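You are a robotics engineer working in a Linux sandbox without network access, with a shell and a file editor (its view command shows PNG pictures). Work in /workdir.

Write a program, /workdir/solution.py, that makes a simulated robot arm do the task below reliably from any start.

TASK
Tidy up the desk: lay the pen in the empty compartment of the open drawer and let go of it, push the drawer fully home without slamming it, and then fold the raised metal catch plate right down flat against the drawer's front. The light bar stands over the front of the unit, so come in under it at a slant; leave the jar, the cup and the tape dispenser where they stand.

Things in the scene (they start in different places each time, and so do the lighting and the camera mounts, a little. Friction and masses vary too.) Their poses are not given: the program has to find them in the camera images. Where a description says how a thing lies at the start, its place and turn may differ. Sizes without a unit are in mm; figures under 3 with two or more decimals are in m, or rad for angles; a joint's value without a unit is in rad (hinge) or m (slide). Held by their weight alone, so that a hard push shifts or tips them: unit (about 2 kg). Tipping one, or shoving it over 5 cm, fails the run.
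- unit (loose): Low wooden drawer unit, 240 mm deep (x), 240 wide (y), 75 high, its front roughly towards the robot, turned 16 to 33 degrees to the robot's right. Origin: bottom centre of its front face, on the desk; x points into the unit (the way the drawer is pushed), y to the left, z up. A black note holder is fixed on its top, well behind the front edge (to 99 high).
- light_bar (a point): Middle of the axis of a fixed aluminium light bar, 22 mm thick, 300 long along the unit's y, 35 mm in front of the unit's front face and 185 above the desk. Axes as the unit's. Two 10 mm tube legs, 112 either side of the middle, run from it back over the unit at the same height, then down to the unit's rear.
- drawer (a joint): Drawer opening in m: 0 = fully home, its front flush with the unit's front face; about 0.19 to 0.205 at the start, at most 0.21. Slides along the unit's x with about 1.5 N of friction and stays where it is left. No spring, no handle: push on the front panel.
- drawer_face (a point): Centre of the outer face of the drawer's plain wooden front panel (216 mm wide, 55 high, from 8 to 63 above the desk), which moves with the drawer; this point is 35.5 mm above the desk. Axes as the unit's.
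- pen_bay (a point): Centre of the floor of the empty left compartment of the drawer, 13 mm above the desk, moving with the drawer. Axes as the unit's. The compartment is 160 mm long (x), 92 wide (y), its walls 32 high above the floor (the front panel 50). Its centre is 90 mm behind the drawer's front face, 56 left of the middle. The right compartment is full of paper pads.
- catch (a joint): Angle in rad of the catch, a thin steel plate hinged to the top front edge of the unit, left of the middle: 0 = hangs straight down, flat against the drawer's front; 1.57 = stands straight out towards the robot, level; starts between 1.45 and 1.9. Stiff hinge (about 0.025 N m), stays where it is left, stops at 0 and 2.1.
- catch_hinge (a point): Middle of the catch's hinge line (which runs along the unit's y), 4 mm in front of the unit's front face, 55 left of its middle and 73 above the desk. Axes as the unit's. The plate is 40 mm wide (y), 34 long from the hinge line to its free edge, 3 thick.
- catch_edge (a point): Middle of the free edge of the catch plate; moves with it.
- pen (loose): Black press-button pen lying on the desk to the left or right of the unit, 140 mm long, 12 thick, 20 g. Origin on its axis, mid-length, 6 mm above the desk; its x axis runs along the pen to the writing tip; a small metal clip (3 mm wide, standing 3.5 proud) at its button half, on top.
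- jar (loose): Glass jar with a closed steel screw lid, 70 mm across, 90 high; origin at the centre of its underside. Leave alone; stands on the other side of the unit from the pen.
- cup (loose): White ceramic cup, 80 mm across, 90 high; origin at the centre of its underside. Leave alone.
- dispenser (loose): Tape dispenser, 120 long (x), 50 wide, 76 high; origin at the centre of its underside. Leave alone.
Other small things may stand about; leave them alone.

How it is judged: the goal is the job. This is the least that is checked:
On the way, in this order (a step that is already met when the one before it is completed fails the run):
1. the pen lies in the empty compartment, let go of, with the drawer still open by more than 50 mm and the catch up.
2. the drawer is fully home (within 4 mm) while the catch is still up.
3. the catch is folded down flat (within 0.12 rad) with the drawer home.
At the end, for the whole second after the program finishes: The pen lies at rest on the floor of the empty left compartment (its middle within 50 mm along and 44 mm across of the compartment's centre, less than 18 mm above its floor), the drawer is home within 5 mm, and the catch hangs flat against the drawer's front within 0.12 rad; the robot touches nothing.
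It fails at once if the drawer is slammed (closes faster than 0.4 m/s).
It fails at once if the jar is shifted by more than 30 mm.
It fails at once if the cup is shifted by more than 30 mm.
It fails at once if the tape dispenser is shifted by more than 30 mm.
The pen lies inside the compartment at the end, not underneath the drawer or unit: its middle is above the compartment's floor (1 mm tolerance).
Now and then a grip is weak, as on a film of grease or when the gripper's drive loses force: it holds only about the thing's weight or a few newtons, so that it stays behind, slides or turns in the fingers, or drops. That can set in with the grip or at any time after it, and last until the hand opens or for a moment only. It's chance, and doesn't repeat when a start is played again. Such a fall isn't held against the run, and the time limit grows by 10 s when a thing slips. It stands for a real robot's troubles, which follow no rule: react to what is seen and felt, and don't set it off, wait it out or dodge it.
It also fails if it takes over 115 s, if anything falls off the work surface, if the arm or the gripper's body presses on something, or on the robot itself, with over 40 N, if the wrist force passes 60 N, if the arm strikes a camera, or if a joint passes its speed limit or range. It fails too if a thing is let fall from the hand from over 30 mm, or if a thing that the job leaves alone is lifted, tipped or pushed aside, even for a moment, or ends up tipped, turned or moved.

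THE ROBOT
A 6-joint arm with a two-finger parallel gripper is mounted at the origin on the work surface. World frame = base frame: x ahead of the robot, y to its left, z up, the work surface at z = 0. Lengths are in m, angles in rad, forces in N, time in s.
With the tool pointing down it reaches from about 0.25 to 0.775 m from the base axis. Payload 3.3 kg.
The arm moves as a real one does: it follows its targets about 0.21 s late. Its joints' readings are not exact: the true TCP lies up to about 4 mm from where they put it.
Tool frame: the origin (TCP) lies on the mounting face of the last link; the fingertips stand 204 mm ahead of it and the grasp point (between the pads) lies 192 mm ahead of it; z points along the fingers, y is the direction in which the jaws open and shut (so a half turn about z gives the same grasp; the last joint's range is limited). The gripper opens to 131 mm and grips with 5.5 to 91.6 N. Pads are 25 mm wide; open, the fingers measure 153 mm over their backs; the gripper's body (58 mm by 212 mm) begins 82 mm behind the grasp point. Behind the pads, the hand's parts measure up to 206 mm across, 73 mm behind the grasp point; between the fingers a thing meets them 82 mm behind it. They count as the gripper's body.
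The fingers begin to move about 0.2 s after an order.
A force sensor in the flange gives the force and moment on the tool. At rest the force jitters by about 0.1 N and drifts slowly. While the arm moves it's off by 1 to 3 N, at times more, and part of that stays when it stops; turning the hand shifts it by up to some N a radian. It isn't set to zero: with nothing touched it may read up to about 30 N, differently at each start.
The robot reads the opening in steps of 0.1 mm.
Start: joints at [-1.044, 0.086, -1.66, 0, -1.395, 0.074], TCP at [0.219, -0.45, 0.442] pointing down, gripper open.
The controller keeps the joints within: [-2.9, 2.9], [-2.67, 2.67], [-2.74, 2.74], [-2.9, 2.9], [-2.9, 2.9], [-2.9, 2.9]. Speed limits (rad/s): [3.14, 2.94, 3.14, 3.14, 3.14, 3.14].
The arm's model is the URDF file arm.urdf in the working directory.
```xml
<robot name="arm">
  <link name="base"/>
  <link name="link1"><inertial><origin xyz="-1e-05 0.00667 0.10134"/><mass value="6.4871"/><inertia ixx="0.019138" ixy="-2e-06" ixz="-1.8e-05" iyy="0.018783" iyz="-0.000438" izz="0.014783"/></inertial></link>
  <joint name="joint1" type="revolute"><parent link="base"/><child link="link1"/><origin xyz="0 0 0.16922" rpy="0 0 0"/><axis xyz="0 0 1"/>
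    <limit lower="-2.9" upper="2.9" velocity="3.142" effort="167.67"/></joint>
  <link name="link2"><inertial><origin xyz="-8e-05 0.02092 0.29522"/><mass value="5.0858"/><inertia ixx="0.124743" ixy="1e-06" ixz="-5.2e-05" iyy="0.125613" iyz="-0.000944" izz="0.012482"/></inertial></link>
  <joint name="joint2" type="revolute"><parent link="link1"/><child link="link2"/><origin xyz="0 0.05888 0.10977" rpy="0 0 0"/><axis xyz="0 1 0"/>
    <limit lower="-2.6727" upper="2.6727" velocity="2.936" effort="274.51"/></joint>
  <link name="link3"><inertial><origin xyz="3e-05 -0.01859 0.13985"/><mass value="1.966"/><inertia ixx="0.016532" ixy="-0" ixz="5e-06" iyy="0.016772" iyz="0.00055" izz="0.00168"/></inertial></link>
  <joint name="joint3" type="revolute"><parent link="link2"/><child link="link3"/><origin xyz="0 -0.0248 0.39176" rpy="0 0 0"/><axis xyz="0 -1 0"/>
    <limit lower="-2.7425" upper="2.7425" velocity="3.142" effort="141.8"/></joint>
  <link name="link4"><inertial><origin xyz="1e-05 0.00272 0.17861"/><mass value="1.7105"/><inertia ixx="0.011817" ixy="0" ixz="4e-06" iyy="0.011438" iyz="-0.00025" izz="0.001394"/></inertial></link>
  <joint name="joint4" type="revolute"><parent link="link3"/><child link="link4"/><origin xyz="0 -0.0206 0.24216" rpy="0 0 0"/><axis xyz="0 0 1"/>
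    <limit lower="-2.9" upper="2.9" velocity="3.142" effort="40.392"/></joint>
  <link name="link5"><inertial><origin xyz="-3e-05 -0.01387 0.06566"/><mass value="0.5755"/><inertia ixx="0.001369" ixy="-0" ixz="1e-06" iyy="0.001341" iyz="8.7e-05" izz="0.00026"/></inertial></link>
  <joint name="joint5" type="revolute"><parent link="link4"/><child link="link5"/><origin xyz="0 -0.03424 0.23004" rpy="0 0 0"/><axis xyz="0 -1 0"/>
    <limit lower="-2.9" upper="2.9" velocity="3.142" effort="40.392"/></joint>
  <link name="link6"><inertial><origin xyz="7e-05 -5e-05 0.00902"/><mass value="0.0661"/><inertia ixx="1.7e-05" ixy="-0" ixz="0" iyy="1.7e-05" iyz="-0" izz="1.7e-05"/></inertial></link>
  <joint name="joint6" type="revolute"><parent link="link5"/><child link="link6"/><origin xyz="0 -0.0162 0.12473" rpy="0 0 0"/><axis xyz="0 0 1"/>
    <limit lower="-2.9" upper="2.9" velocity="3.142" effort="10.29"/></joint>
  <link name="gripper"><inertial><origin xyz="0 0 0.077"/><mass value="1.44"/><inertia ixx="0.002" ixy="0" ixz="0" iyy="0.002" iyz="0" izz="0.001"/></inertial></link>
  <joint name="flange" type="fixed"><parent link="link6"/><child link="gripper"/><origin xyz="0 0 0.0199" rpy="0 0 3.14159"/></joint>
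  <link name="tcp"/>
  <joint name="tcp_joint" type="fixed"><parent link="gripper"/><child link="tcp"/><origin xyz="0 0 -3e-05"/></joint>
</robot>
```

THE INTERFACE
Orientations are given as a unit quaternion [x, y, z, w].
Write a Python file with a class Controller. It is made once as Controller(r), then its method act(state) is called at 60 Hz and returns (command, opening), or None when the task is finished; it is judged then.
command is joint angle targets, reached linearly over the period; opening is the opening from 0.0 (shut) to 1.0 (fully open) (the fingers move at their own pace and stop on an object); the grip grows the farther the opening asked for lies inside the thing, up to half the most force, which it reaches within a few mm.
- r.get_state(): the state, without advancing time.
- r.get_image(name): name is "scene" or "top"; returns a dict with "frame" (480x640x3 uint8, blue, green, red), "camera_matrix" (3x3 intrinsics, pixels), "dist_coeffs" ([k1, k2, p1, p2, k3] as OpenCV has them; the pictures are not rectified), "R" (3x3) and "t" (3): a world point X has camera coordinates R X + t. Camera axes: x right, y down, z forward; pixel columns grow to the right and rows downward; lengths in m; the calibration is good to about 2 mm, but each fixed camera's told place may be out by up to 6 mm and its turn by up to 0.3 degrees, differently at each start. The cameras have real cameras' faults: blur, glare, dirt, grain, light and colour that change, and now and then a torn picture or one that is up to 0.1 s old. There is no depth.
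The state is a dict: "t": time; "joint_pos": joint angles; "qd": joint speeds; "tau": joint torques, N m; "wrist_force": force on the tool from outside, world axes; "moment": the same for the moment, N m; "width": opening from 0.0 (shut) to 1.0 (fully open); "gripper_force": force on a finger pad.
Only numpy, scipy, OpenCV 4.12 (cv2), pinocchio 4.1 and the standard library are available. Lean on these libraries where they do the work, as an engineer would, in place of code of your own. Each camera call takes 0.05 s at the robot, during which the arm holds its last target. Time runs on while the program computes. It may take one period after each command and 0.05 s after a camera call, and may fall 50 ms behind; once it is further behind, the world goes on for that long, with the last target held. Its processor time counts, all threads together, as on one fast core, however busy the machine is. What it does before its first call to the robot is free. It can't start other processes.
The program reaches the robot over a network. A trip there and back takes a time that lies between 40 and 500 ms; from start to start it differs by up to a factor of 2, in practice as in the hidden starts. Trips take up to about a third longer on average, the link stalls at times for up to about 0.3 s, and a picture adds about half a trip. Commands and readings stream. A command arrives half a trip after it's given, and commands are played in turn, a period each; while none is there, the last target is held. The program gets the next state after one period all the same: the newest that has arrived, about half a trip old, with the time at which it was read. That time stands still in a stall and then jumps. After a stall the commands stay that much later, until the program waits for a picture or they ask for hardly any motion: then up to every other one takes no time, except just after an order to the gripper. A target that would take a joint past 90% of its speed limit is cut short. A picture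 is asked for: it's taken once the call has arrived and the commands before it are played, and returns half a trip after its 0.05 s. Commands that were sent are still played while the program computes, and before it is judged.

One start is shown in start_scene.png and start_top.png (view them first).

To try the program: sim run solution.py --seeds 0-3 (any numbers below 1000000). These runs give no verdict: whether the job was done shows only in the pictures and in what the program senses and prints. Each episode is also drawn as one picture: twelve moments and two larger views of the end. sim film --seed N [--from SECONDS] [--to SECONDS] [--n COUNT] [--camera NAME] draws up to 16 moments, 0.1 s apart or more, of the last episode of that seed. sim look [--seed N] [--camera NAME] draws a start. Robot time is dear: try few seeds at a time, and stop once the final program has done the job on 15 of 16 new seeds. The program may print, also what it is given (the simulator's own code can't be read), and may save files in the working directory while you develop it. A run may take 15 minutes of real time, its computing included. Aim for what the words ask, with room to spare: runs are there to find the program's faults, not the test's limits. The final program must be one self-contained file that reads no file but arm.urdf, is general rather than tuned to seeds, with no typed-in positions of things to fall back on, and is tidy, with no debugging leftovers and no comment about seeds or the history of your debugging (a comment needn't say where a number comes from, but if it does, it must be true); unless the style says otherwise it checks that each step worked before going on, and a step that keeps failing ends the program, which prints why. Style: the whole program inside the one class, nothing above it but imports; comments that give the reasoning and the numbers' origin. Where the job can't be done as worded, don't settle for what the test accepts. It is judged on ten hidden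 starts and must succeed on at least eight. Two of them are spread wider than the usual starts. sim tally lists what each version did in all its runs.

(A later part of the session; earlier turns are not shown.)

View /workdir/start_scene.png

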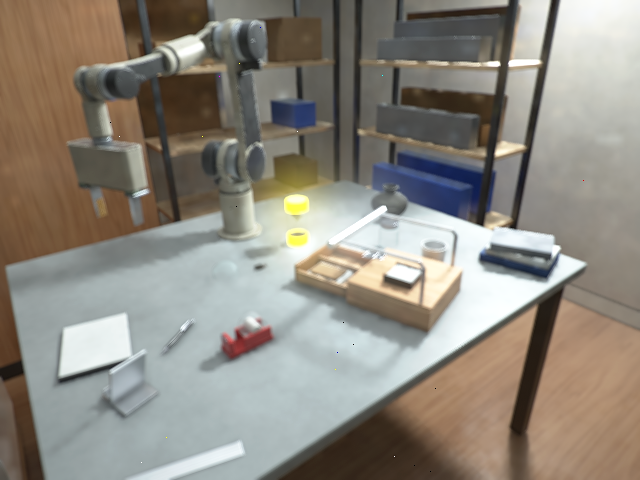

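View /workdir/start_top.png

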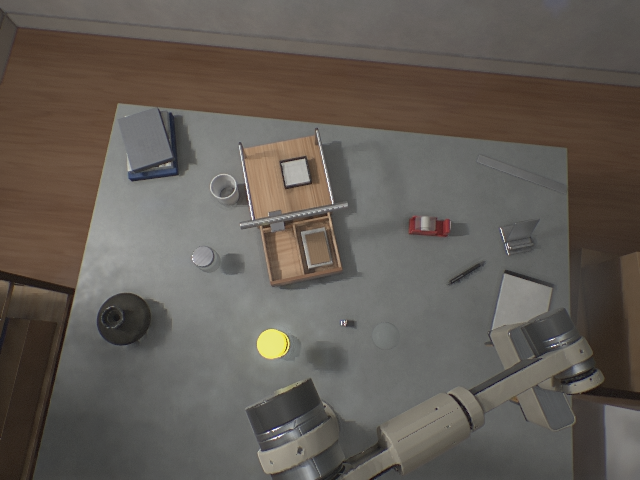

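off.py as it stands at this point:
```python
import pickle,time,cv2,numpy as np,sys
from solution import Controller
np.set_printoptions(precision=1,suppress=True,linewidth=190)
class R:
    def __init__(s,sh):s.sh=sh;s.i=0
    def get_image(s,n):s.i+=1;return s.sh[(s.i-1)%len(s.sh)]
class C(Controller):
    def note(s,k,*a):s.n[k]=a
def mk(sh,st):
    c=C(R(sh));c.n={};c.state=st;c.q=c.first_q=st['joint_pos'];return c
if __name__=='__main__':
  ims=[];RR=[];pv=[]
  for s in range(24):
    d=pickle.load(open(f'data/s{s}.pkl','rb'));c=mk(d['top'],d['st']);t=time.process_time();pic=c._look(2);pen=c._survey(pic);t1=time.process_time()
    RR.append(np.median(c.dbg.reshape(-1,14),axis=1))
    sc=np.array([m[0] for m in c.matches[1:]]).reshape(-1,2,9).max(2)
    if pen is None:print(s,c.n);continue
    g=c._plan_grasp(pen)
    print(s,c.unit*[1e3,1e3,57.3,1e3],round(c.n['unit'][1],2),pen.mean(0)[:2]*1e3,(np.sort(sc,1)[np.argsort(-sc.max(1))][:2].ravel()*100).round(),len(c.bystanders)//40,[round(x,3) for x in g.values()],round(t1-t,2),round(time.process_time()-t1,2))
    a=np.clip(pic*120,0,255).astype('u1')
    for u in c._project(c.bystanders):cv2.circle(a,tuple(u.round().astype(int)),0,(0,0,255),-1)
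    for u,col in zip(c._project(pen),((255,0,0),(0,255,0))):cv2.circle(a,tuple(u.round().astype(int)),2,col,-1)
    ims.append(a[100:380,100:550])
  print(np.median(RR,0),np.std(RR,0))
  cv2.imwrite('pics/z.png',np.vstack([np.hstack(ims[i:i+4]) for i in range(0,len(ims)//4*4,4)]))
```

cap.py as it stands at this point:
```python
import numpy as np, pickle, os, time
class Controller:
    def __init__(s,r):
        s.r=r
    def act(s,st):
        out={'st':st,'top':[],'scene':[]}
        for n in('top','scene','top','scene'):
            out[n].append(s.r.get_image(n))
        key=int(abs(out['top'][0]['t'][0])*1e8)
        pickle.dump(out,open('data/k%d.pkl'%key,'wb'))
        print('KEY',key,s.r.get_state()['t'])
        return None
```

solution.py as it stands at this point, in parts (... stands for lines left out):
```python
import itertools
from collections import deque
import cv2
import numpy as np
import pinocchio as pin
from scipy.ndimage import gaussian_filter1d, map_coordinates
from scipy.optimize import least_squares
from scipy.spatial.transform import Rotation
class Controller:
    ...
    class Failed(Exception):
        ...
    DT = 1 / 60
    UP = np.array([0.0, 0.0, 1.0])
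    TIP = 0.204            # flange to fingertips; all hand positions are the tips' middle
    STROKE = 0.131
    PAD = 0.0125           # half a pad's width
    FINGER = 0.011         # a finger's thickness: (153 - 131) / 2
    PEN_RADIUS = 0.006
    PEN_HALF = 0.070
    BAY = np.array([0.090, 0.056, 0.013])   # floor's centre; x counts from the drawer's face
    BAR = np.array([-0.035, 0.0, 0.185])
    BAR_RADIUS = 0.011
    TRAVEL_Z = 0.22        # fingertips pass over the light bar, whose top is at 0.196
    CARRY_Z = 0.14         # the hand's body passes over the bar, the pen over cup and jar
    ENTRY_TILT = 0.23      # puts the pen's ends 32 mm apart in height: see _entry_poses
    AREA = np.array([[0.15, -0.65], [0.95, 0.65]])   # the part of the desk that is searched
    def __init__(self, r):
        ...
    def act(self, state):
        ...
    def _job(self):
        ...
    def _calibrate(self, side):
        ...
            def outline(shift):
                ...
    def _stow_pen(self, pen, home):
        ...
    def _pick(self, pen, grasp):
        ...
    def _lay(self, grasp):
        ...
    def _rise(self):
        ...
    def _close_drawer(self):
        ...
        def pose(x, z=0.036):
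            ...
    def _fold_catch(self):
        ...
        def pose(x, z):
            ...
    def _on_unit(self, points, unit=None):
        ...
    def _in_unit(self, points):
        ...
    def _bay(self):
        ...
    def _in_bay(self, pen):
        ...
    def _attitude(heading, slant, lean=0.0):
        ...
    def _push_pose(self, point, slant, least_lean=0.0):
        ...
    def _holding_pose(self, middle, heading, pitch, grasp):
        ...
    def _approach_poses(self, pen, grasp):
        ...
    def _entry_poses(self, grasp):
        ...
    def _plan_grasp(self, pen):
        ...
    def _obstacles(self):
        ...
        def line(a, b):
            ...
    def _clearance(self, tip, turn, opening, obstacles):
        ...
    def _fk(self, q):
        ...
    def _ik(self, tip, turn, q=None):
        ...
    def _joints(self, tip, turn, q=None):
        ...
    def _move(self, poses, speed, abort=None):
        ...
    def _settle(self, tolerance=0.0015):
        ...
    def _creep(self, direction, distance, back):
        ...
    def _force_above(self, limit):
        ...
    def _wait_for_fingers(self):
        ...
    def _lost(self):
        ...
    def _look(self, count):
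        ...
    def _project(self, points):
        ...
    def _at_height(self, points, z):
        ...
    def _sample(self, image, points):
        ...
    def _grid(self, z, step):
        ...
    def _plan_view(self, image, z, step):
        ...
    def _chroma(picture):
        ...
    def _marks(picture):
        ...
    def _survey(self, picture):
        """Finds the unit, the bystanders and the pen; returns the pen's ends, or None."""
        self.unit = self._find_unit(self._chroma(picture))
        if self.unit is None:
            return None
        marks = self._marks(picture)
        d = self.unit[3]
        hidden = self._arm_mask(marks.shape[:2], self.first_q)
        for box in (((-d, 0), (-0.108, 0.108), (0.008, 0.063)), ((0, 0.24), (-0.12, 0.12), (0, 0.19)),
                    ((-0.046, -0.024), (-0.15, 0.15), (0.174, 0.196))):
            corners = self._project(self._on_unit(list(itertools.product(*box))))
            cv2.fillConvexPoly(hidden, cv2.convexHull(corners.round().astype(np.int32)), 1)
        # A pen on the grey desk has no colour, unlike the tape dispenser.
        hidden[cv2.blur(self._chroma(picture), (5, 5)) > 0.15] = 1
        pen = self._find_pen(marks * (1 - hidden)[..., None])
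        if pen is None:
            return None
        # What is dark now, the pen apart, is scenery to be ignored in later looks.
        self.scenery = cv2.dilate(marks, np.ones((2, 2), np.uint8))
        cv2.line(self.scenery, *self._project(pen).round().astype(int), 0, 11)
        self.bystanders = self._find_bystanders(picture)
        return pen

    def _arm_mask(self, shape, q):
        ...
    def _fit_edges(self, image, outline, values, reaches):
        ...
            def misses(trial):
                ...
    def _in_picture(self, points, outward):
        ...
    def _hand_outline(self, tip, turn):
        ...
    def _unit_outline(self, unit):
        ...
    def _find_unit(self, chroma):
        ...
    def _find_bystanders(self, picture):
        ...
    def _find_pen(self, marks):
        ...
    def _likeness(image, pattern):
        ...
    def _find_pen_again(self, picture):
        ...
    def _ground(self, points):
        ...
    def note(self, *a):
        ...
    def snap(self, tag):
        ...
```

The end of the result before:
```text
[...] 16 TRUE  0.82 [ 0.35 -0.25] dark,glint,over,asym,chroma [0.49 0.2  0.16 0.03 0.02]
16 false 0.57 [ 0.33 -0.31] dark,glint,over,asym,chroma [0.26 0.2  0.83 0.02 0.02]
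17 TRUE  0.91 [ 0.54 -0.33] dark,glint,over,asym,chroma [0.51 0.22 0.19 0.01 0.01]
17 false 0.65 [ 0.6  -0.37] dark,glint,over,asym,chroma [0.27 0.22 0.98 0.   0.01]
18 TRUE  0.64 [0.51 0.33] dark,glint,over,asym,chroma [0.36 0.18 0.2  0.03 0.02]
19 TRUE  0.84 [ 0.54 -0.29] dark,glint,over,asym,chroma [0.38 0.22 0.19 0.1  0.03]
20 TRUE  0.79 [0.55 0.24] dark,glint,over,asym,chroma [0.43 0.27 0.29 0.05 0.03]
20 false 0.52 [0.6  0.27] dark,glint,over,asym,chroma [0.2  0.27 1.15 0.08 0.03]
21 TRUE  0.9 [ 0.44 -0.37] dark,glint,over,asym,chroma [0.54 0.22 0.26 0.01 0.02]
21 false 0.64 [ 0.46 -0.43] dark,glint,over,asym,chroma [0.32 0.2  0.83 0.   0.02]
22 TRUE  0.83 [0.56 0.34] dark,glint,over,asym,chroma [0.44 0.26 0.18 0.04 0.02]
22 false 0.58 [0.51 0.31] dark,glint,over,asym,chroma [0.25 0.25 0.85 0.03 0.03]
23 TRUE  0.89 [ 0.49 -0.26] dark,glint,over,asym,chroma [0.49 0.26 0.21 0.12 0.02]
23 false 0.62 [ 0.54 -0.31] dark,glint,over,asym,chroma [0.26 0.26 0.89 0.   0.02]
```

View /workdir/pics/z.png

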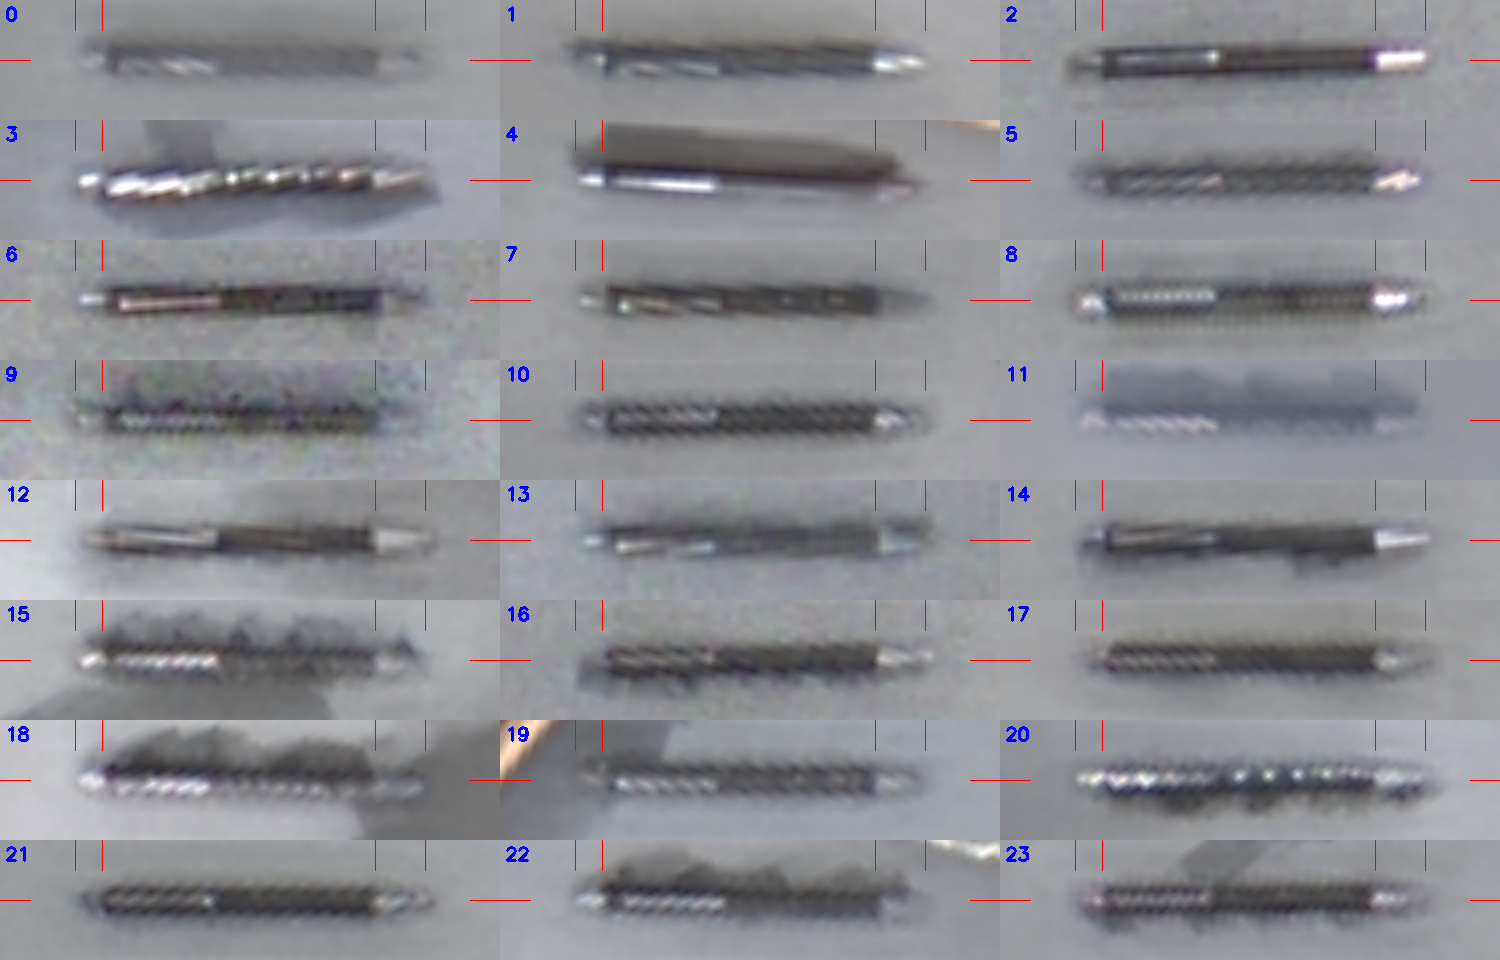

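```bash
cd /workdir; python3 - <<'E'
s=open('solution.py').read()
s=s.replace("hidden[cv2.blur(self._chroma(picture), (5, 5)) > 0.15] = 1","hidden[cv2.dilate(cv2.blur(self._chroma(picture), (5, 5)), np.ones((5, 5))) > 0.15] = 1")
open('solution.py','w').write(s)
E
cat > wrap.txt <<'E'


import pickle
np.set_printoptions(precision=1,suppress=True,linewidth=170)
Base=Controller
class Rec:
    def __init__(s,r,c):s.r=r;s.c=c;s.shots=[]
    def get_image(s,n):
        d=s.r.get_image(n);s.shots.append(dict(name=n,d=d,st=s.c.state,q=s.c.q,tag=s.c.tag));return d
    def get_state(s):return s.r.get_state()
class Controller(Base):
    def __init__(s,r):
        s.tag='';s.log=[];s.notes=[];super().__init__(Rec(r,s))
    def note(s,k,*a):
        s.notes.append((k,s.state['t'],a))
        f=lambda x:(np.round(x*1e3,1).ravel() if k not in('calib',) and isinstance(x,np.ndarray) else {q:round(float(w),3) for q,w in x.items()} if isinstance(x,dict) else round(float(x),4) if isinstance(x,float) else x)
        print('%5.1f'%s.state['t'],k,*map(f,a))
    def snap(s,tag):
        s.tag=tag;s.robot.get_image('scene')
        if tag=='end':s.robot.get_image('top')
        s.tag=''
    def act(s,st):
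        o=super().act(st);s.log.append((st,s.q,s.opening))
        if o is None or (st['t']>112 and not hasattr(s,'sv')):
            s.sv=1;key=int(abs(s.robot.shots[0]['d']['t'][0])*1e8);print('KEY',key)
            pickle.dump(dict(log=s.log,shots=s.robot.shots,notes=s.notes,unit=s.unit,shift=s.shift),open('data/k%d.pkl'%key,'wb'))
        return o
E
cat > go.sh <<'E'
cd /workdir; cat solution.py wrap.txt > dev.py; sim run dev.py --seeds $1 > run.log 2>&1; cat run.log >> all.log; grep -v KEY run.log
python3 - <<'P'
import re,os
for b in re.split(r'\n(?=seed \d+:)',open('run.log').read()):
    m=re.match(r'seed (\d+):.*?KEY (\d+)',b,re.S)
    if m:os.rename(f'data/k{m[2]}.pkl',f'data/r{m[1]}.pkl')
P
E
bash go.sh 7
```

```text
seed 7: ran (47.09 s, 2.96 s of it while the program computed)
  peaks (forces smoothed over 0.04 s; joint_speed as a share of its limit): {'wrist_N': 13.82, 'joint_speed': 0.51}
  printed:
      0.0 unit [670.1  48.4 347.9 193.5] 0.9603
      0.0 pen 0.8366 [ 465.6 -252.1    6.   458.2 -391.9    6. ]
      4.4 calib [0.2 1.1] 0.625
      4.4 unit [673.5  49.2 345.4 193.3] 0.9603
      4.4 pen 0.8326 [ 469.6 -252.1    6.   462.2 -392.     6. ]
      4.4 grasp {'sense': -1.0, 'slant': 0.23, 'offset': 0.002, 'opening': 0.044, 'room': 0.016}
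     12.1 desk 0.0073
     12.7 grip 0.0111 46.3009
     22.9 floor 0.0078 0.0111
     26.0 pen 0.6651 [636.7  90.7   6.  503.6  47.4   6. ]
     26.0 inbay [ 78.7  -3.9   6.  -59.9   0.4   6. ]
     35.8 home 0.0059
     44.0 catch 0.0083
    Done at 45.1 s: pen stowed, drawer home, catch flat
seed 7 drawn, picture: /workdir/pics/film_30_7.png
1 run
```

View /workdir/pics/film_30_7.png

```bash
cd /workdir; cat > tr.py <<'E'
import pickle,sys,numpy as np
from off import *
np.set_printoptions(precision=1,suppress=True,linewidth=170)
d=pickle.load(open(f'data/r{sys.argv[1]}.pkl','rb'));c=C(None);c.unit=d['unit'];a,b,k=float(sys.argv[2]),float(sys.argv[3]),int(sys.argv[4])
L=[l for l in d['log'] if a<=l[0]['t']<=b];f0=np.mean([l[0]['wrist_force'] for l in L[:10]],0);Rz=c._attitude(c.unit[2],0)*[1,-1,-1]
for st,q,o in L[::k]:print('%.2f'%st['t'],c._in_unit(c._fk(q)[0])*1e3,c._in_unit(c._fk(st['joint_pos'])[0])*1e3,(st['wrist_force']-f0)@Rz,'%.1f %.1f'%(st['width']*131,st['gripper_force']))
E
python3 tr.py 7 29 45 10
```

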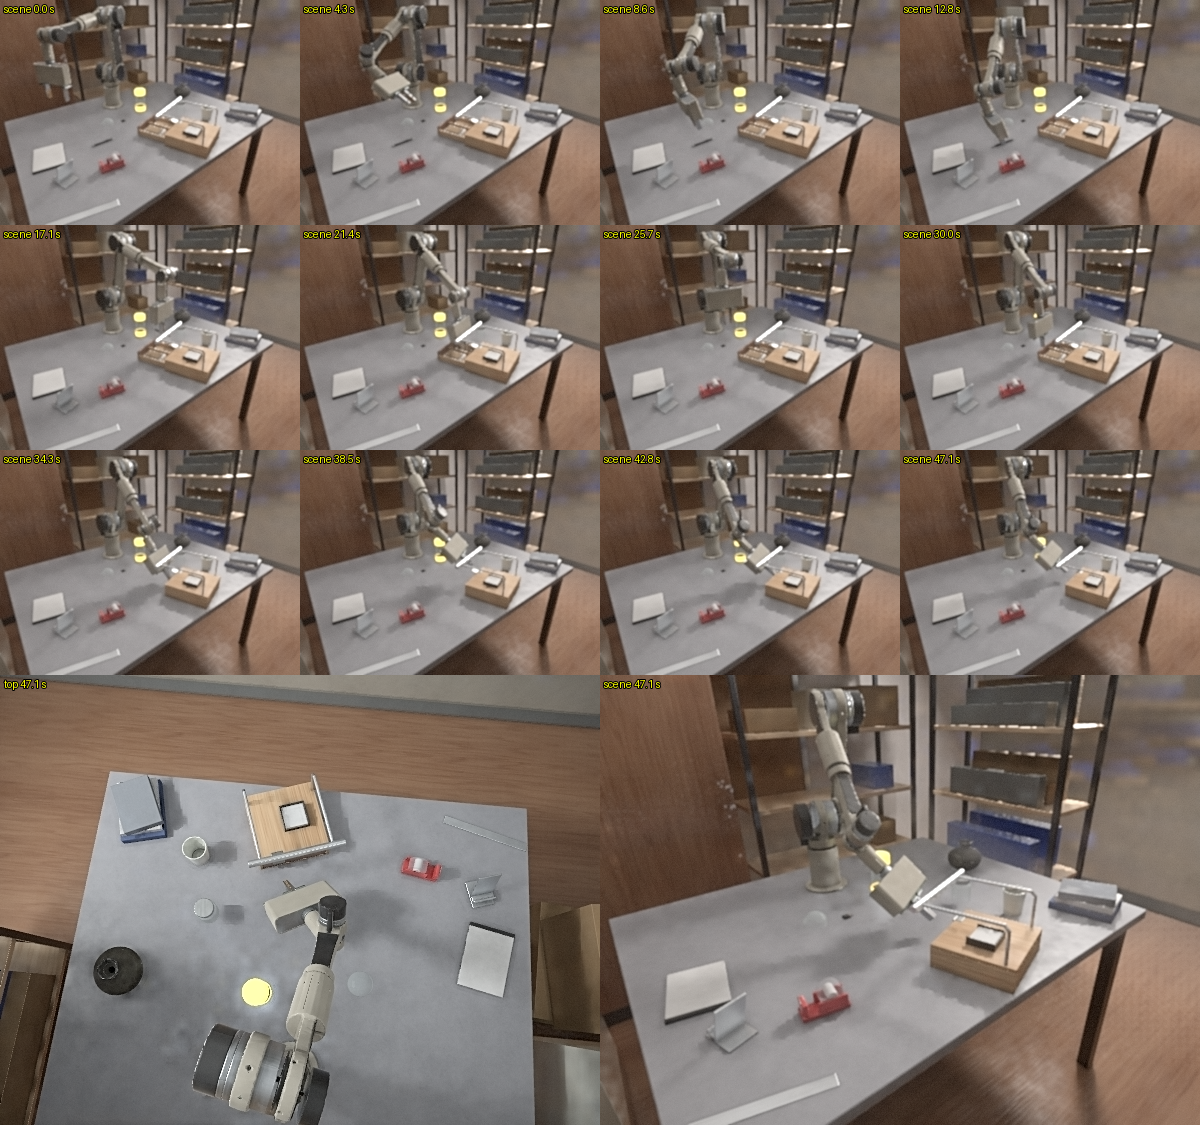

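```text
29.00 [-228.3   -0.1  106.8] [-225.8   -1.4  199.7] [-1.4 -0.8 -0.9] 0.5 0.0
29.17 [-228.3   -0.1   65.4] [-226.2   -1.1  163.6] [ 0.5 -0.2 -0.9] 0.5 0.0
29.33 [-228.6   -0.    38.2] [-226.1   -1.1  123.3] [-0.6  0.1  0. ] 0.5 0.0
29.50 [-228.7   -0.    35.4] [-226.2   -1.1   82.4] [ 1.3  0.8 -0. ] 0.5 0.0
29.67 [-228.7   -0.    35.4] [-228.    -0.5   50.6] [-1.2 -0.6 -2.8] 0.5 0.0
29.83 [-228.7   -0.    35.4] [-228.3   -0.3   39.2] [-0.6  0.4 -1.1] 0.5 0.0
30.00 [-227.9   -0.    35.4] [-227.7   -0.4   37.3] [ 0.2 -0.2 -0.4] 0.5 0.0
30.17 [-220.4   -0.    35.4] [-228.1   -0.2   36.3] [-0.6  0.3 -0.2] 0.5 0.0
30.33 [-208.8   -0.    35.4] [-228.5    0.2   35.2] [-0.8 -0.  -0. ] 0.5 0.0
30.50 [-197.2   -0.    35.4] [-224.9    0.8   33.7] [-0.6  0.1 -0.7] 0.5 0.0
30.67 [-185.5   -0.    35.4] [-212.2   -0.3   35. ] [ 0.1  0.4 -1. ] 0.5 0.0
30.83 [-173.8   -0.    35.3] [-201.9   -0.1   35.1] [-1.7 -2.2  0.5] 0.5 0.9
31.00 [-162.2    0.    34.9] [-190.4   -0.1   35.1] [-2.7 -1.6 -1.9] 0.5 0.9
31.17 [-150.5    0.1   34.3] [-179.    -0.1   35.1] [-1.4 -2.2 -0.9] 0.5 0.8
31.33 [-138.8    0.1   33.8] [-168.2    0.4   34.8] [-1.9 -0.9  0.1] 0.5 0.8
31.50 [-127.2    0.1   33.2] [-154.7    0.8   35. ] [-2.4 -0.4 -2.6] 0.5 0.9
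31.67 [-115.5    0.1   32.7] [-141.1    1.5   34.6] [-2.3 -0.6  0.9] 0.5 0.8
31.83 [-103.9    0.1   32.2] [-131.6    1.7   32. ] [-2.2  1.4 -0.3] 0.5 0.9
32.00 [-92.2   0.1  31.7] [-120.8    1.4   31.6] [-2.9  1.8 -2.5] 0.5 0.9
32.17 [-80.5   0.2  31.1] [-108.9    0.7   31.8] [-2.8  1.9 -3.1] 0.5 0.9
32.33 [-68.9   0.2  30.6] [-96.4   0.2  33.1] [-3.2 -0.  -3.3] 0.5 0.9
32.50 [-57.2   0.2  30.2] [-84.1   0.   33.9] [-2.5  1.5 -1.3] 0.5 0.9
32.67 [-45.5   0.3  29.7] [-72.3   0.1  32.7] [-2.7  0.3  1.8] 0.5 0.8
32.83 [-33.9   0.3  29.2] [-60.7   0.1  32.2] [-2.8 -0.6 -0.6] 0.5 0.9
33.00 [-22.5   0.2  28.8] [-49.1   0.2  31.7] [-2.5 -0.2  0.7] 0.5 0.8
33.17 [-16.4   0.   28.6] [-38.7   0.5  30.3] [-1.9 -0.6  0.2] 0.5 0.8
33.33 [-16.   -0.   28.6] [-29.9   1.3  27.7] [-2.2 -0.6 -0.2] 0.5 0.8
33.50 [-16.   -0.   28.6] [-22.3   1.1  27.1] [-2.5  0.3 -0.5] 0.5 0.7
33.67 [-16.   -0.   28.6] [-18.8   0.9  27.3] [-3.2  0.7 -2.1] 0.5 0.8
33.83 [-16.   -0.   28.6] [-17.1   0.3  28. ] [-3.3  0.2 -2. ] 0.5 0.8
34.00 [-15.4   0.   28.6] [-16.4   0.1  28.5] [-2.9  0.2 -2.5] 0.5 0.8
34.16 [-14.6   0.   28.6] [-16.2   0.   28.5] [-2.6  0.4 -2.3] 0.5 0.8
34.33 [-14.1   0.   28.6] [-15.7  -0.1  28.7] [-3.   0.9 -2.5] 0.5 0.8
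34.50 [-13.3   0.   28.6] [-14.9  -0.4  28.7] [-2.6  1.1 -2.2] 0.5 0.8
34.67 [-12.8  -0.   28.6] [-14.4  -0.7  28.8] [-3.1  1.3 -1.6] 0.5 0.8
34.83 [-12.3  -0.   28.6] [-13.9  -1.2  28.8] [-3.4  1.5 -1.7] 0.5 0.8
35.00 [-11.7   0.   28.6] [-13.3  -1.5  28.8] [-2.7  0.5 -1.6] 0.5 0.8
35.17 [-10.9  -0.   28.6] [-12.5  -1.2  28.8] [-3.  -1.8 -2.1] 0.5 0.8
35.33 [-10.2  -0.   28.6] [-11.8  -0.9  28.9] [-3.6 -2.6 -1.2] 0.5 0.8
35.50 [-9.4  0.  28.6] [-11.   -0.5  28.9] [-3.2 -2.4 -1.2] 0.5 0.8
35.67 [-8.8 -0.  28.6] [-10.4  -0.4  28.8] [-5.6 -2.1  0.4] 0.5 2.1
35.83 [-12.2   0.   28.6] [-9.7 -0.2 28.6] [-6.1 -1.2  0.6] 0.5 2.3
36.00 [-14.    0.1  28.7] [-8.9 -0.2 28.7] [-5.7 -0.5  0.1] 0.5 2.2
36.17 [-27.9   0.5  29.2] [-9.  -0.1 28.7] [-5.5 -1.1  0.3] 0.5 2.2
36.33 [-47.9   0.6  29.9] [-11.1   1.3  28.1] [-0.4 -0.2 -1.4] 0.5 0.0
36.50 [-67.9   0.6  30.5] [-21.8   2.6  28.3] [-0.7 -0.1 -1.4] 0.5 0.0
36.67 [-80.4   0.1  31.1] [-38.4   2.4  29.3] [ 0.1  0.7 -2. ] 0.5 0.0
36.83 [-81.6  -0.   31.2] [-58.1  -0.   30. ] [-2.1 -0.1 -1. ] 0.5 0.0
37.00 [-81.7   1.1  32.6] [-72.8  -0.8  31. ] [-0.6  0.5 -0.6] 0.5 0.0
37.17 [-82.    9.5  43.4] [-78.8  -1.   31.3] [-0.2 -0.7 -1.4] 0.5 0.0
37.33 [-81.7  21.8  59.4] [-81.    0.9  31.8] [-0.3 -0.  -1.2] 0.5 0.0
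37.49 [-81.3  34.   75.5] [-81.6   9.3  38.6] [-0.3  0.5 -2.6] 0.5 0.0
37.67 [-80.7  46.2  91.6] [-81.8  20.2  52.6] [-0.9 -0.9 -0.7] 0.5 0.0
37.83 [-74.5  54.  103.5] [-81.7  32.4  68. ] [-1.1 -0.5 -1. ] 0.5 0.0
38.00 [-56.4  54.9 105.1] [-81.1  45.   83.8] [-1.7 -0.2 -0.7] 0.5 0.0
38.17 [-36.7  54.9 105.1] [-77.   54.9  97.1] [-1.8  0.2 -1.2] 0.5 0.0
38.33 [-25.1  55.  105. ] [-66.5  57.3 103.5] [-2.5 -0.2 -0.4] 0.5 0.0
38.50 [-24.3  55.  105. ] [-46.   55.  105.3] [-2.1 -0.6 -2.1] 0.5 0.0
38.67 [-24.3  55.  105. ] [-31.3  55.1 104.5] [ 0.1 -0.9 -0.5] 0.5 0.0
38.83 [-24.3  55.  105. ] [-26.3  55.3 104.5] [-1.1 -0.5 -0.5] 0.5 0.0
39.00 [-24.3  55.  104.2] [-24.9  55.1 105.1] [-1.4 -0.4 -0.9] 0.5 0.0
39.17 [-24.3  55.   99. ] [-24.5  55.  105.2] [-1.  -0.3 -1.2] 0.5 0.0
39.33 [-24.3  55.   92.4] [-24.3  55.1 104.5] [-1.9 -0.6 -1.5] 0.5 0.0
39.50 [-24.3  55.   85.7] [-23.7  56.  101.2] [-1.4 -0.6 -1.2] 0.5 0.0
39.67 [-24.3  55.   79. ] [-23.   57.   95.7] [-1.8 -0.6 -0.4] 0.5 0.0
39.83 [-24.3  55.   72.4] [-22.6  55.8  90. ] [-2.1 -0.6  0.4] 0.5 0.4
40.00 [-24.3  55.   65.7] [-22.7  54.9  83.3] [-2.  0.  0.] 0.5 0.4
40.17 [-24.2  55.   59.1] [-23.5  54.7  75.8] [-0.5  0.2 -0.3] 0.5 0.4
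40.33 [-23.3  55.   52.5] [-24.   54.8  68.7] [-1.5 -1.5 -0.1] 0.5 0.3
40.50 [-21.9  55.   46.2] [-24.1  55.   61.9] [-2.1 -1.4 -0.4] 0.5 0.3
40.67 [-21.3  55.   43.2] [-24.1  55.2  54.8] [-1.8 -0.9 -0.5] 0.5 0.3
40.83 [-21.3  55.   43. ] [-24.4  56.1  47.1] [-1.3 -0.8 -0.2] 0.5 0.5
41.00 [-21.3  55.   43. ] [-23.4  56.   43. ] [-1.9 -0.4 -0.9] 0.5 0.5
41.17 [-21.3  55.   43. ] [-22.2  55.6  42.7] [-2.9 -0.3 -1. ] 0.5 0.5
41.33 [-20.7  55.   43. ] [-21.7  55.3  42.9] [-3.  -0.1 -1.3] 0.5 0.5
41.50 [-19.9  55.   43. ] [-21.4  55.2  43. ] [-3.1 -0.2 -1.2] 0.5 0.5
41.67 [-19.4  55.   43. ] [-21.   54.9  43. ] [-3.3  0.5 -1.5] 0.5 0.5
41.83 [-18.7  55.   43. ] [-20.3  54.4  43.1] [-3.2  0.2 -1.7] 0.5 0.5
42.00 [-18.1  55.   43. ] [-19.7  54.   43.1] [-3.   0.3 -1.9] 0.5 0.5
42.17 [-17.5  55.   43. ] [-19.1  53.6  43.2] [-3.1 -0.  -1.8] 0.5 0.6
42.33 [-16.8  55.   43. ] [-18.4  53.4  43.2] [-3.9 -0.7 -2.4] 0.5 0.6
42.50 [-16.1  55.   43. ] [-17.6  53.8  43.2] [-3.6 -1.6 -2.2] 0.5 0.6
42.67 [-15.3  55.   43. ] [-16.9  54.4  43.2] [-2.8 -1.5 -1.9] 0.5 0.6
42.83 [-14.6  55.   43. ] [-16.2  54.7  43.2] [-3.6 -2.  -1.8] 0.5 0.6
43.00 [-14.  55.  43.] [-15.6  55.   43.1] [-3.4 -1.8 -1.8] 0.5 0.6
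43.17 [-13.3  55.   43. ] [-14.9  55.   43. ] [-3.5 -1.9 -1.8] 0.5 0.6
43.33 [-12.7  55.   43. ] [-14.3  55.   43. ] [-4.  -1.5 -2.3] 0.5 0.6
43.36 [-12.6  55.   43. ] [-14.2  55.   43. ] [-3.6 -1.1 -2.1] 0.5 0.6
43.67 [-12.1  55.   43. ] [-13.2  55.   43. ] [-4.6 -0.8 -3.1] 0.5 1.0
43.83 [-11.4  55.   43. ] [-13.   55.   42.9] [-5.3 -0.7 -2.6] 0.5 1.5
43.99 [-15.  55.  43.] [-12.8  55.2  42.9] [-5.5 -0.5 -2.2] 0.5 1.6
44.17 [-17.6  55.   43.4] [-12.2  55.4  42.9] [-5.5  0.2 -2.2] 0.5 1.8
44.33 [-32.9  54.9  45.3] [-12.1  55.4  42.9] [-5.   0.1 -1.8] 0.5 1.7
44.50 [-52.7  54.9  47.7] [-15.   55.8  42.3] [-1.   0.2 -1.6] 0.5 0.0
44.67 [-71.7  54.9  50. ] [-27.9  55.   43.7] [-1.8 -0.5 -2. ] 0.5 0.0
44.83 [-80.  55.  51.] [-46.1  54.6  46.9] [-0.9 -0.3 -1.6] 0.5 0.0
45.00 [-80.3  55.   51. ] [-64.2  54.4  49.7] [-1.7 -0.2 -2.2] 0.5 0.0
```

```bash
cd /workdir; cat > cv.py <<'E'
import pickle,sys
from off import *
from scipy.ndimage import gaussian_filter1d, map_coordinates
rows=[]
for s in sys.argv[1:]:
    d=pickle.load(open(f'data/r{s}.pkl','rb'));tops=[x for x in d['shots'] if x['name']=='top'];sc=[x for x in d['shots'] if x['name']=='scene']
    c=mk([x['d'] for x in tops[3:5]],tops[3]['st']);pic=c._look(2);c.shift=d['shift'];tip,turn=c._fk(tops[3]['q']);u,n=c._hand_outline(tip,turn)
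    ch=c._chroma(pic)
    def crop(im,ctr,h=45,S=5):
        o=np.array(ctr).astype(int)-h;return cv2.resize(np.clip(im[o[1]:o[1]+2*h,o[0]:o[0]+2*h],0,255).astype('u1'),None,fx=S,fy=S,interpolation=cv2.INTER_CUBIC),o
    a,o=crop(pic*120,u.mean(0));b,o=crop(np.dstack([ch*1000+80]*3),u.mean(0))
    for im in(a,b):
        for p in u:cv2.circle(im,tuple(((p-o+.5)*5-.5).round().astype(int)),1,(0,0,255),-1)
    c.unit=[x[2][0] for x in d['notes'] if x[0]=='unit'][-1].copy();ctr=c._project(c._on_unit([-.1,.03,.03]))
    e,_=crop(tops[5]['d']['frame'],ctr)
    h=sc[0]['d'];P=c._fk(sc[0]['q'])[0];q=np.array(h['camera_matrix'])@(np.array(h['R'])@P+h['t']);f,_=crop(h['frame'],q[:2]/q[2])
    rows.append(np.hstack([a,b,e,f]))
cv2.imwrite('pics/z.png',np.vstack(rows))
E
python3 cv.py 7; python3 tr.py 7 10.8 13.6 6;python3 tr.py 7 18 23.8 8
```

View /workdir/pics/z.png

```text
10.80 [-318.2 -277.2    3.6] [-318.2 -277.2    5.2] [-0.6 -0.1 -0.3] 44.0 0.0
10.90 [-318.2 -277.2    3.2] [-318.1 -277.2    4.8] [0.3 0.  0.2] 44.0 0.0
11.00 [-318.2 -277.2    2.8] [-318.1 -277.1    4.4] [ 0.8  0.4 -0.5] 44.0 0.0
11.10 [-318.2 -277.2    2.4] [-318.1 -277.2    4. ] [ 0.3  0.2 -0.3] 44.0 0.0
11.20 [-318.2 -277.2    2. ] [-318.1 -277.2    3.6] [ 0.  -0.1  0.1] 44.0 0.0
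11.30 [-318.2 -277.2    1.6] [-318.1 -277.2    3.2] [ 0.1 -0.2 -0.2] 44.0 0.0
11.37 [-318.2 -277.2    1.3] [-318.1 -277.2    2.9] [ 0.3 -0.7 -0.4] 44.0 0.0
11.37 [-318.2 -277.2    1.3] [-318.1 -277.2    2.9] [ 0.3 -0.7 -0.4] 44.0 0.0
11.37 [-318.2 -277.2    1.3] [-318.1 -277.2    2.9] [ 0.3 -0.7 -0.4] 44.0 0.0
11.70 [-318.2 -277.2    0.9] [-318.2 -277.1    1.8] [ 0.7 -1.4  0.3] 44.0 0.2
11.80 [-318.2 -277.2    0.4] [-318.1 -277.2    1.7] [ 0.5 -1.7  0.7] 44.0 0.3
11.90 [-318.2 -277.2    0.1] [-318.1 -277.2    1.6] [ 0.5 -0.6  1.2] 44.0 0.7
11.93 [-318.2 -277.2    0. ] [-318.1 -277.2    1.6] [ 0.7 -1.2  1.5] 44.0 0.9
12.10 [-318.2 -277.2    1.8] [-318.2 -277.2    1.4] [ 0.  -0.8  4.9] 44.0 2.6
12.20 [-318.2 -277.2    2.3] [-318.1 -277.2    1.3] [-0.1 -0.5  8.8] 44.0 4.7
12.30 [-318.2 -277.2    2.3] [-318.1 -277.2    1.3] [-0.2 -0.3 11.3] 44.0 5.8
12.40 [-318.2 -277.2    2.3] [-318.1 -277.2    1.3] [-0.2 -0.4 11.3] 44.0 5.8
12.50 [-318.2 -277.2    2.3] [-318.1 -277.2    1.2] [-0.5 -0.2 11.5] 44.0 5.8
12.60 [-318.2 -277.2    2.3] [-318.2 -277.1    1.2] [-5.4  1.4 11.3] 33.1 6.2
12.69 [-318.2 -277.2    2.3] [-318.2 -277.2    1.3] [-3.3  1.  10.9] 13.1 5.7
12.80 [-318.2 -277.2    2.5] [-318.2 -277.2    1.2] [-2.5  0.8 10.7] 11.1 46.2
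12.90 [-318.1 -277.2    5.6] [-318.2 -277.2    1.3] [-2.3  0.6 10.6] 11.1 46.2
13.00 [-318.1 -277.2   15.4] [-318.2 -277.2    1.3] [-2.3  0.4 10.9] 11.1 46.2
13.10 [-318.1 -277.3   29.8] [-318.2 -277.2    1.3] [-2.8  0.6 10.5] 11.1 46.2
13.20 [-318.2 -277.6   44.8] [-318.2 -277.1    1.3] [-2.2 -1.   7.4] 11.1 46.2
13.29 [-318.8 -279.1   59.6] [-318.6 -276.     3.6] [ 1.5 -1.4 -1.6] 11.1 45.8
13.40 [-320.  -281.9   74.2] [-319.5 -273.5   13.7] [-1.5 -0.5 -2. ] 11.1 45.8
13.50 [-321.3 -285.    88.8] [-318.4 -275.    29. ] [-0.3 -0.3 -0.9] 11.1 45.8
13.60 [-322.7 -288.2  103.4] [-317.5 -277.3   45.4] [ 0.4 -0.8 -1.5] 11.1 45.8
18.02 [-116.6   56.    79.3] [-116.3   56.   107.4] [ 0.2 -0.1  1.2] 11.1 45.8
18.15 [-116.5   56.    70. ] [-116.4   56.    98.2] [-0.7  0.6 -0.2] 11.1 45.8
18.28 [-113.8   56.    62.4] [-116.5   55.9   88.9] [ 0.3 -0.1 -0.2] 11.1 45.8
18.42 [-106.7   56.    57.5] [-116.5   56.    79.5] [-0.5 -0.1  0. ] 11.1 45.8
18.55 [-99.5  56.   52.4] [-116.    55.9   70.6] [-0.9 -0.5  0.4] 11.1 45.8
18.68 [-96.7  56.1  44.4] [-115.    56.4   61.9] [-0.9  0.4 -0.6] 11.1 45.8
18.82 [-96.3  56.2  35.1] [-108.5   56.2   56.1] [0.4 0.  1.1] 11.1 45.8
18.95 [-96.1  56.1  26.4] [-98.4  55.2  52. ] [ 0.5 -0.8  3. ] 11.1 45.8
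19.07 [-96.2  56.   22.2] [-94.3  57.5  42.8] [ 0.5  0.1 -0.3] 11.1 45.8
19.22 [-96.2  56.   21.8] [-94.2  58.4  32.8] [ 1.  -1.3 -0.5] 11.1 45.8
19.35 [-96.2  56.   21.8] [-94.6  58.6  25.7] [-0.1  0.7 -0.2] 11.1 45.8
19.48 [-96.2  56.   21.8] [-95.1  58.4  22. ] [-0.9 -0.1 -1.2] 11.1 45.8
19.62 [-96.2  56.   21.8] [-95.1  57.7  21.4] [-1.1  0.4 -0.7] 11.1 45.8
19.75 [-96.2  56.   21.8] [-95.3  56.6  21.8] [-0.5  0.3 -0.3] 11.1 45.8
19.88 [-96.2  56.   21.8] [-95.6  56.1  21.9] [-0.3  0.8 -0.7] 11.1 45.8
20.02 [-96.2  56.   21.3] [-95.9  55.9  21.9] [-0.7  0.3 -0.3] 11.1 45.8
20.15 [-96.2  56.   20.6] [-96.1  56.   21.8] [-0.4  0.8 -0.3] 11.1 45.8
20.28 [-96.2  56.   20.2] [-96.   55.9  21.8] [ 0.   0.1 -0.4] 11.1 45.8
20.42 [-96.2  56.   20.1] [-95.9  56.   21.8] [-0.4  0.5 -0.4] 11.1 45.8
20.55 [-96.2  56.   20.1] [-95.7  55.9  21.7] [-0.5  0.1 -0.4] 11.1 45.8
20.68 [-96.2  56.   20.1] [-95.6  55.9  21.7] [-0.7  0.3  0.3] 11.1 45.8
20.81 [-96.2  56.   20.1] [-95.5  55.9  21.7] [-0.5  0.2 -0.2] 11.1 45.8
20.95 [-96.2  56.   19.9] [-95.6  55.9  21.5] [-0.2  0.1  0.1] 11.1 45.8
21.08 [-96.2  56.   19.3] [-95.9  55.9  20.7] [-0.8  0.3 -0.4] 11.1 45.8
21.22 [-96.2  56.   18.7] [-96.1  56.   20.3] [-1.1 -0.2  0.1] 11.1 45.8
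21.35 [-96.2  56.   18.3] [-96.   55.9  19.9] [-1.1  0.1 -0. ] 11.1 45.8
21.48 [-96.2  56.   17.7] [-96.2  56.   19.2] [-0.8  0.6  0.2] 11.1 45.8
21.62 [-96.2  56.   17.1] [-96.3  56.   18.7] [-0.8 -0.1 -0.5] 11.1 45.8
21.75 [-96.2  56.   16.7] [-96.2  56.   18.3] [-0.5  0.1 -0.2] 11.1 45.8
21.88 [-96.2  56.   16.1] [-96.2  56.   17.7] [ 0.1  0.  -0.3] 11.1 45.8
22.02 [-96.2  56.   15.5] [-96.2  56.   17.1] [-0.2  0.3 -0.2] 11.1 45.8
22.15 [-96.2  56.   15. ] [-96.2  56.   16.6] [-0.1 -0.1 -0.7] 11.1 45.8
22.28 [-96.2  56.   14.5] [-96.1  56.   16.1] [-0.4 -0.2 -0.4] 11.1 45.8
22.42 [-96.2  56.   13.9] [-96.2  56.   15.5] [ 0.2 -0.1 -0.1] 11.1 45.8
22.55 [-96.2  56.   13.4] [-96.2  56.   15. ] [-0.3  0.1  0.2] 11.1 45.8
22.68 [-96.2  56.   12.8] [-96.2  56.   14.4] [-0.1  0.2 -0.2] 11.1 45.8
22.82 [-96.2  56.   12.9] [-96.1  56.   14. ] [-1.1  0.7  3.5] 11.1 47.4
22.95 [-96.2  56.   14.8] [-95.8  55.9  13.9] [-1.9  1.   7.5] 11.1 48.8
23.08 [-96.2  56.   14.8] [-95.5  55.9  13.8] [-2.1  1.5  9.3] 11.1 49.6
23.22 [-96.2  56.   14.8] [-95.5  55.9  13.8] [-2.1  1.3  9.5] 11.1 49.6
23.34 [-96.2  56.   14.8] [-95.5  55.8  13.8] [-0.3 -1.8  8.6] 18.9 4.4
23.48 [-96.2  56.   14.8] [-95.5  55.7  13.8] [-0.8 -2.1  8.4] 29.2 4.3
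23.62 [-96.1  56.   18.8] [-95.5  55.7  13.8] [-0.4 -2.2  8.2] 29.8 4.3
23.75 [-96.1  56.   40.3] [-95.5  55.6  13.8] [-0.2 -1.7  8.5] 29.9 4.3
```

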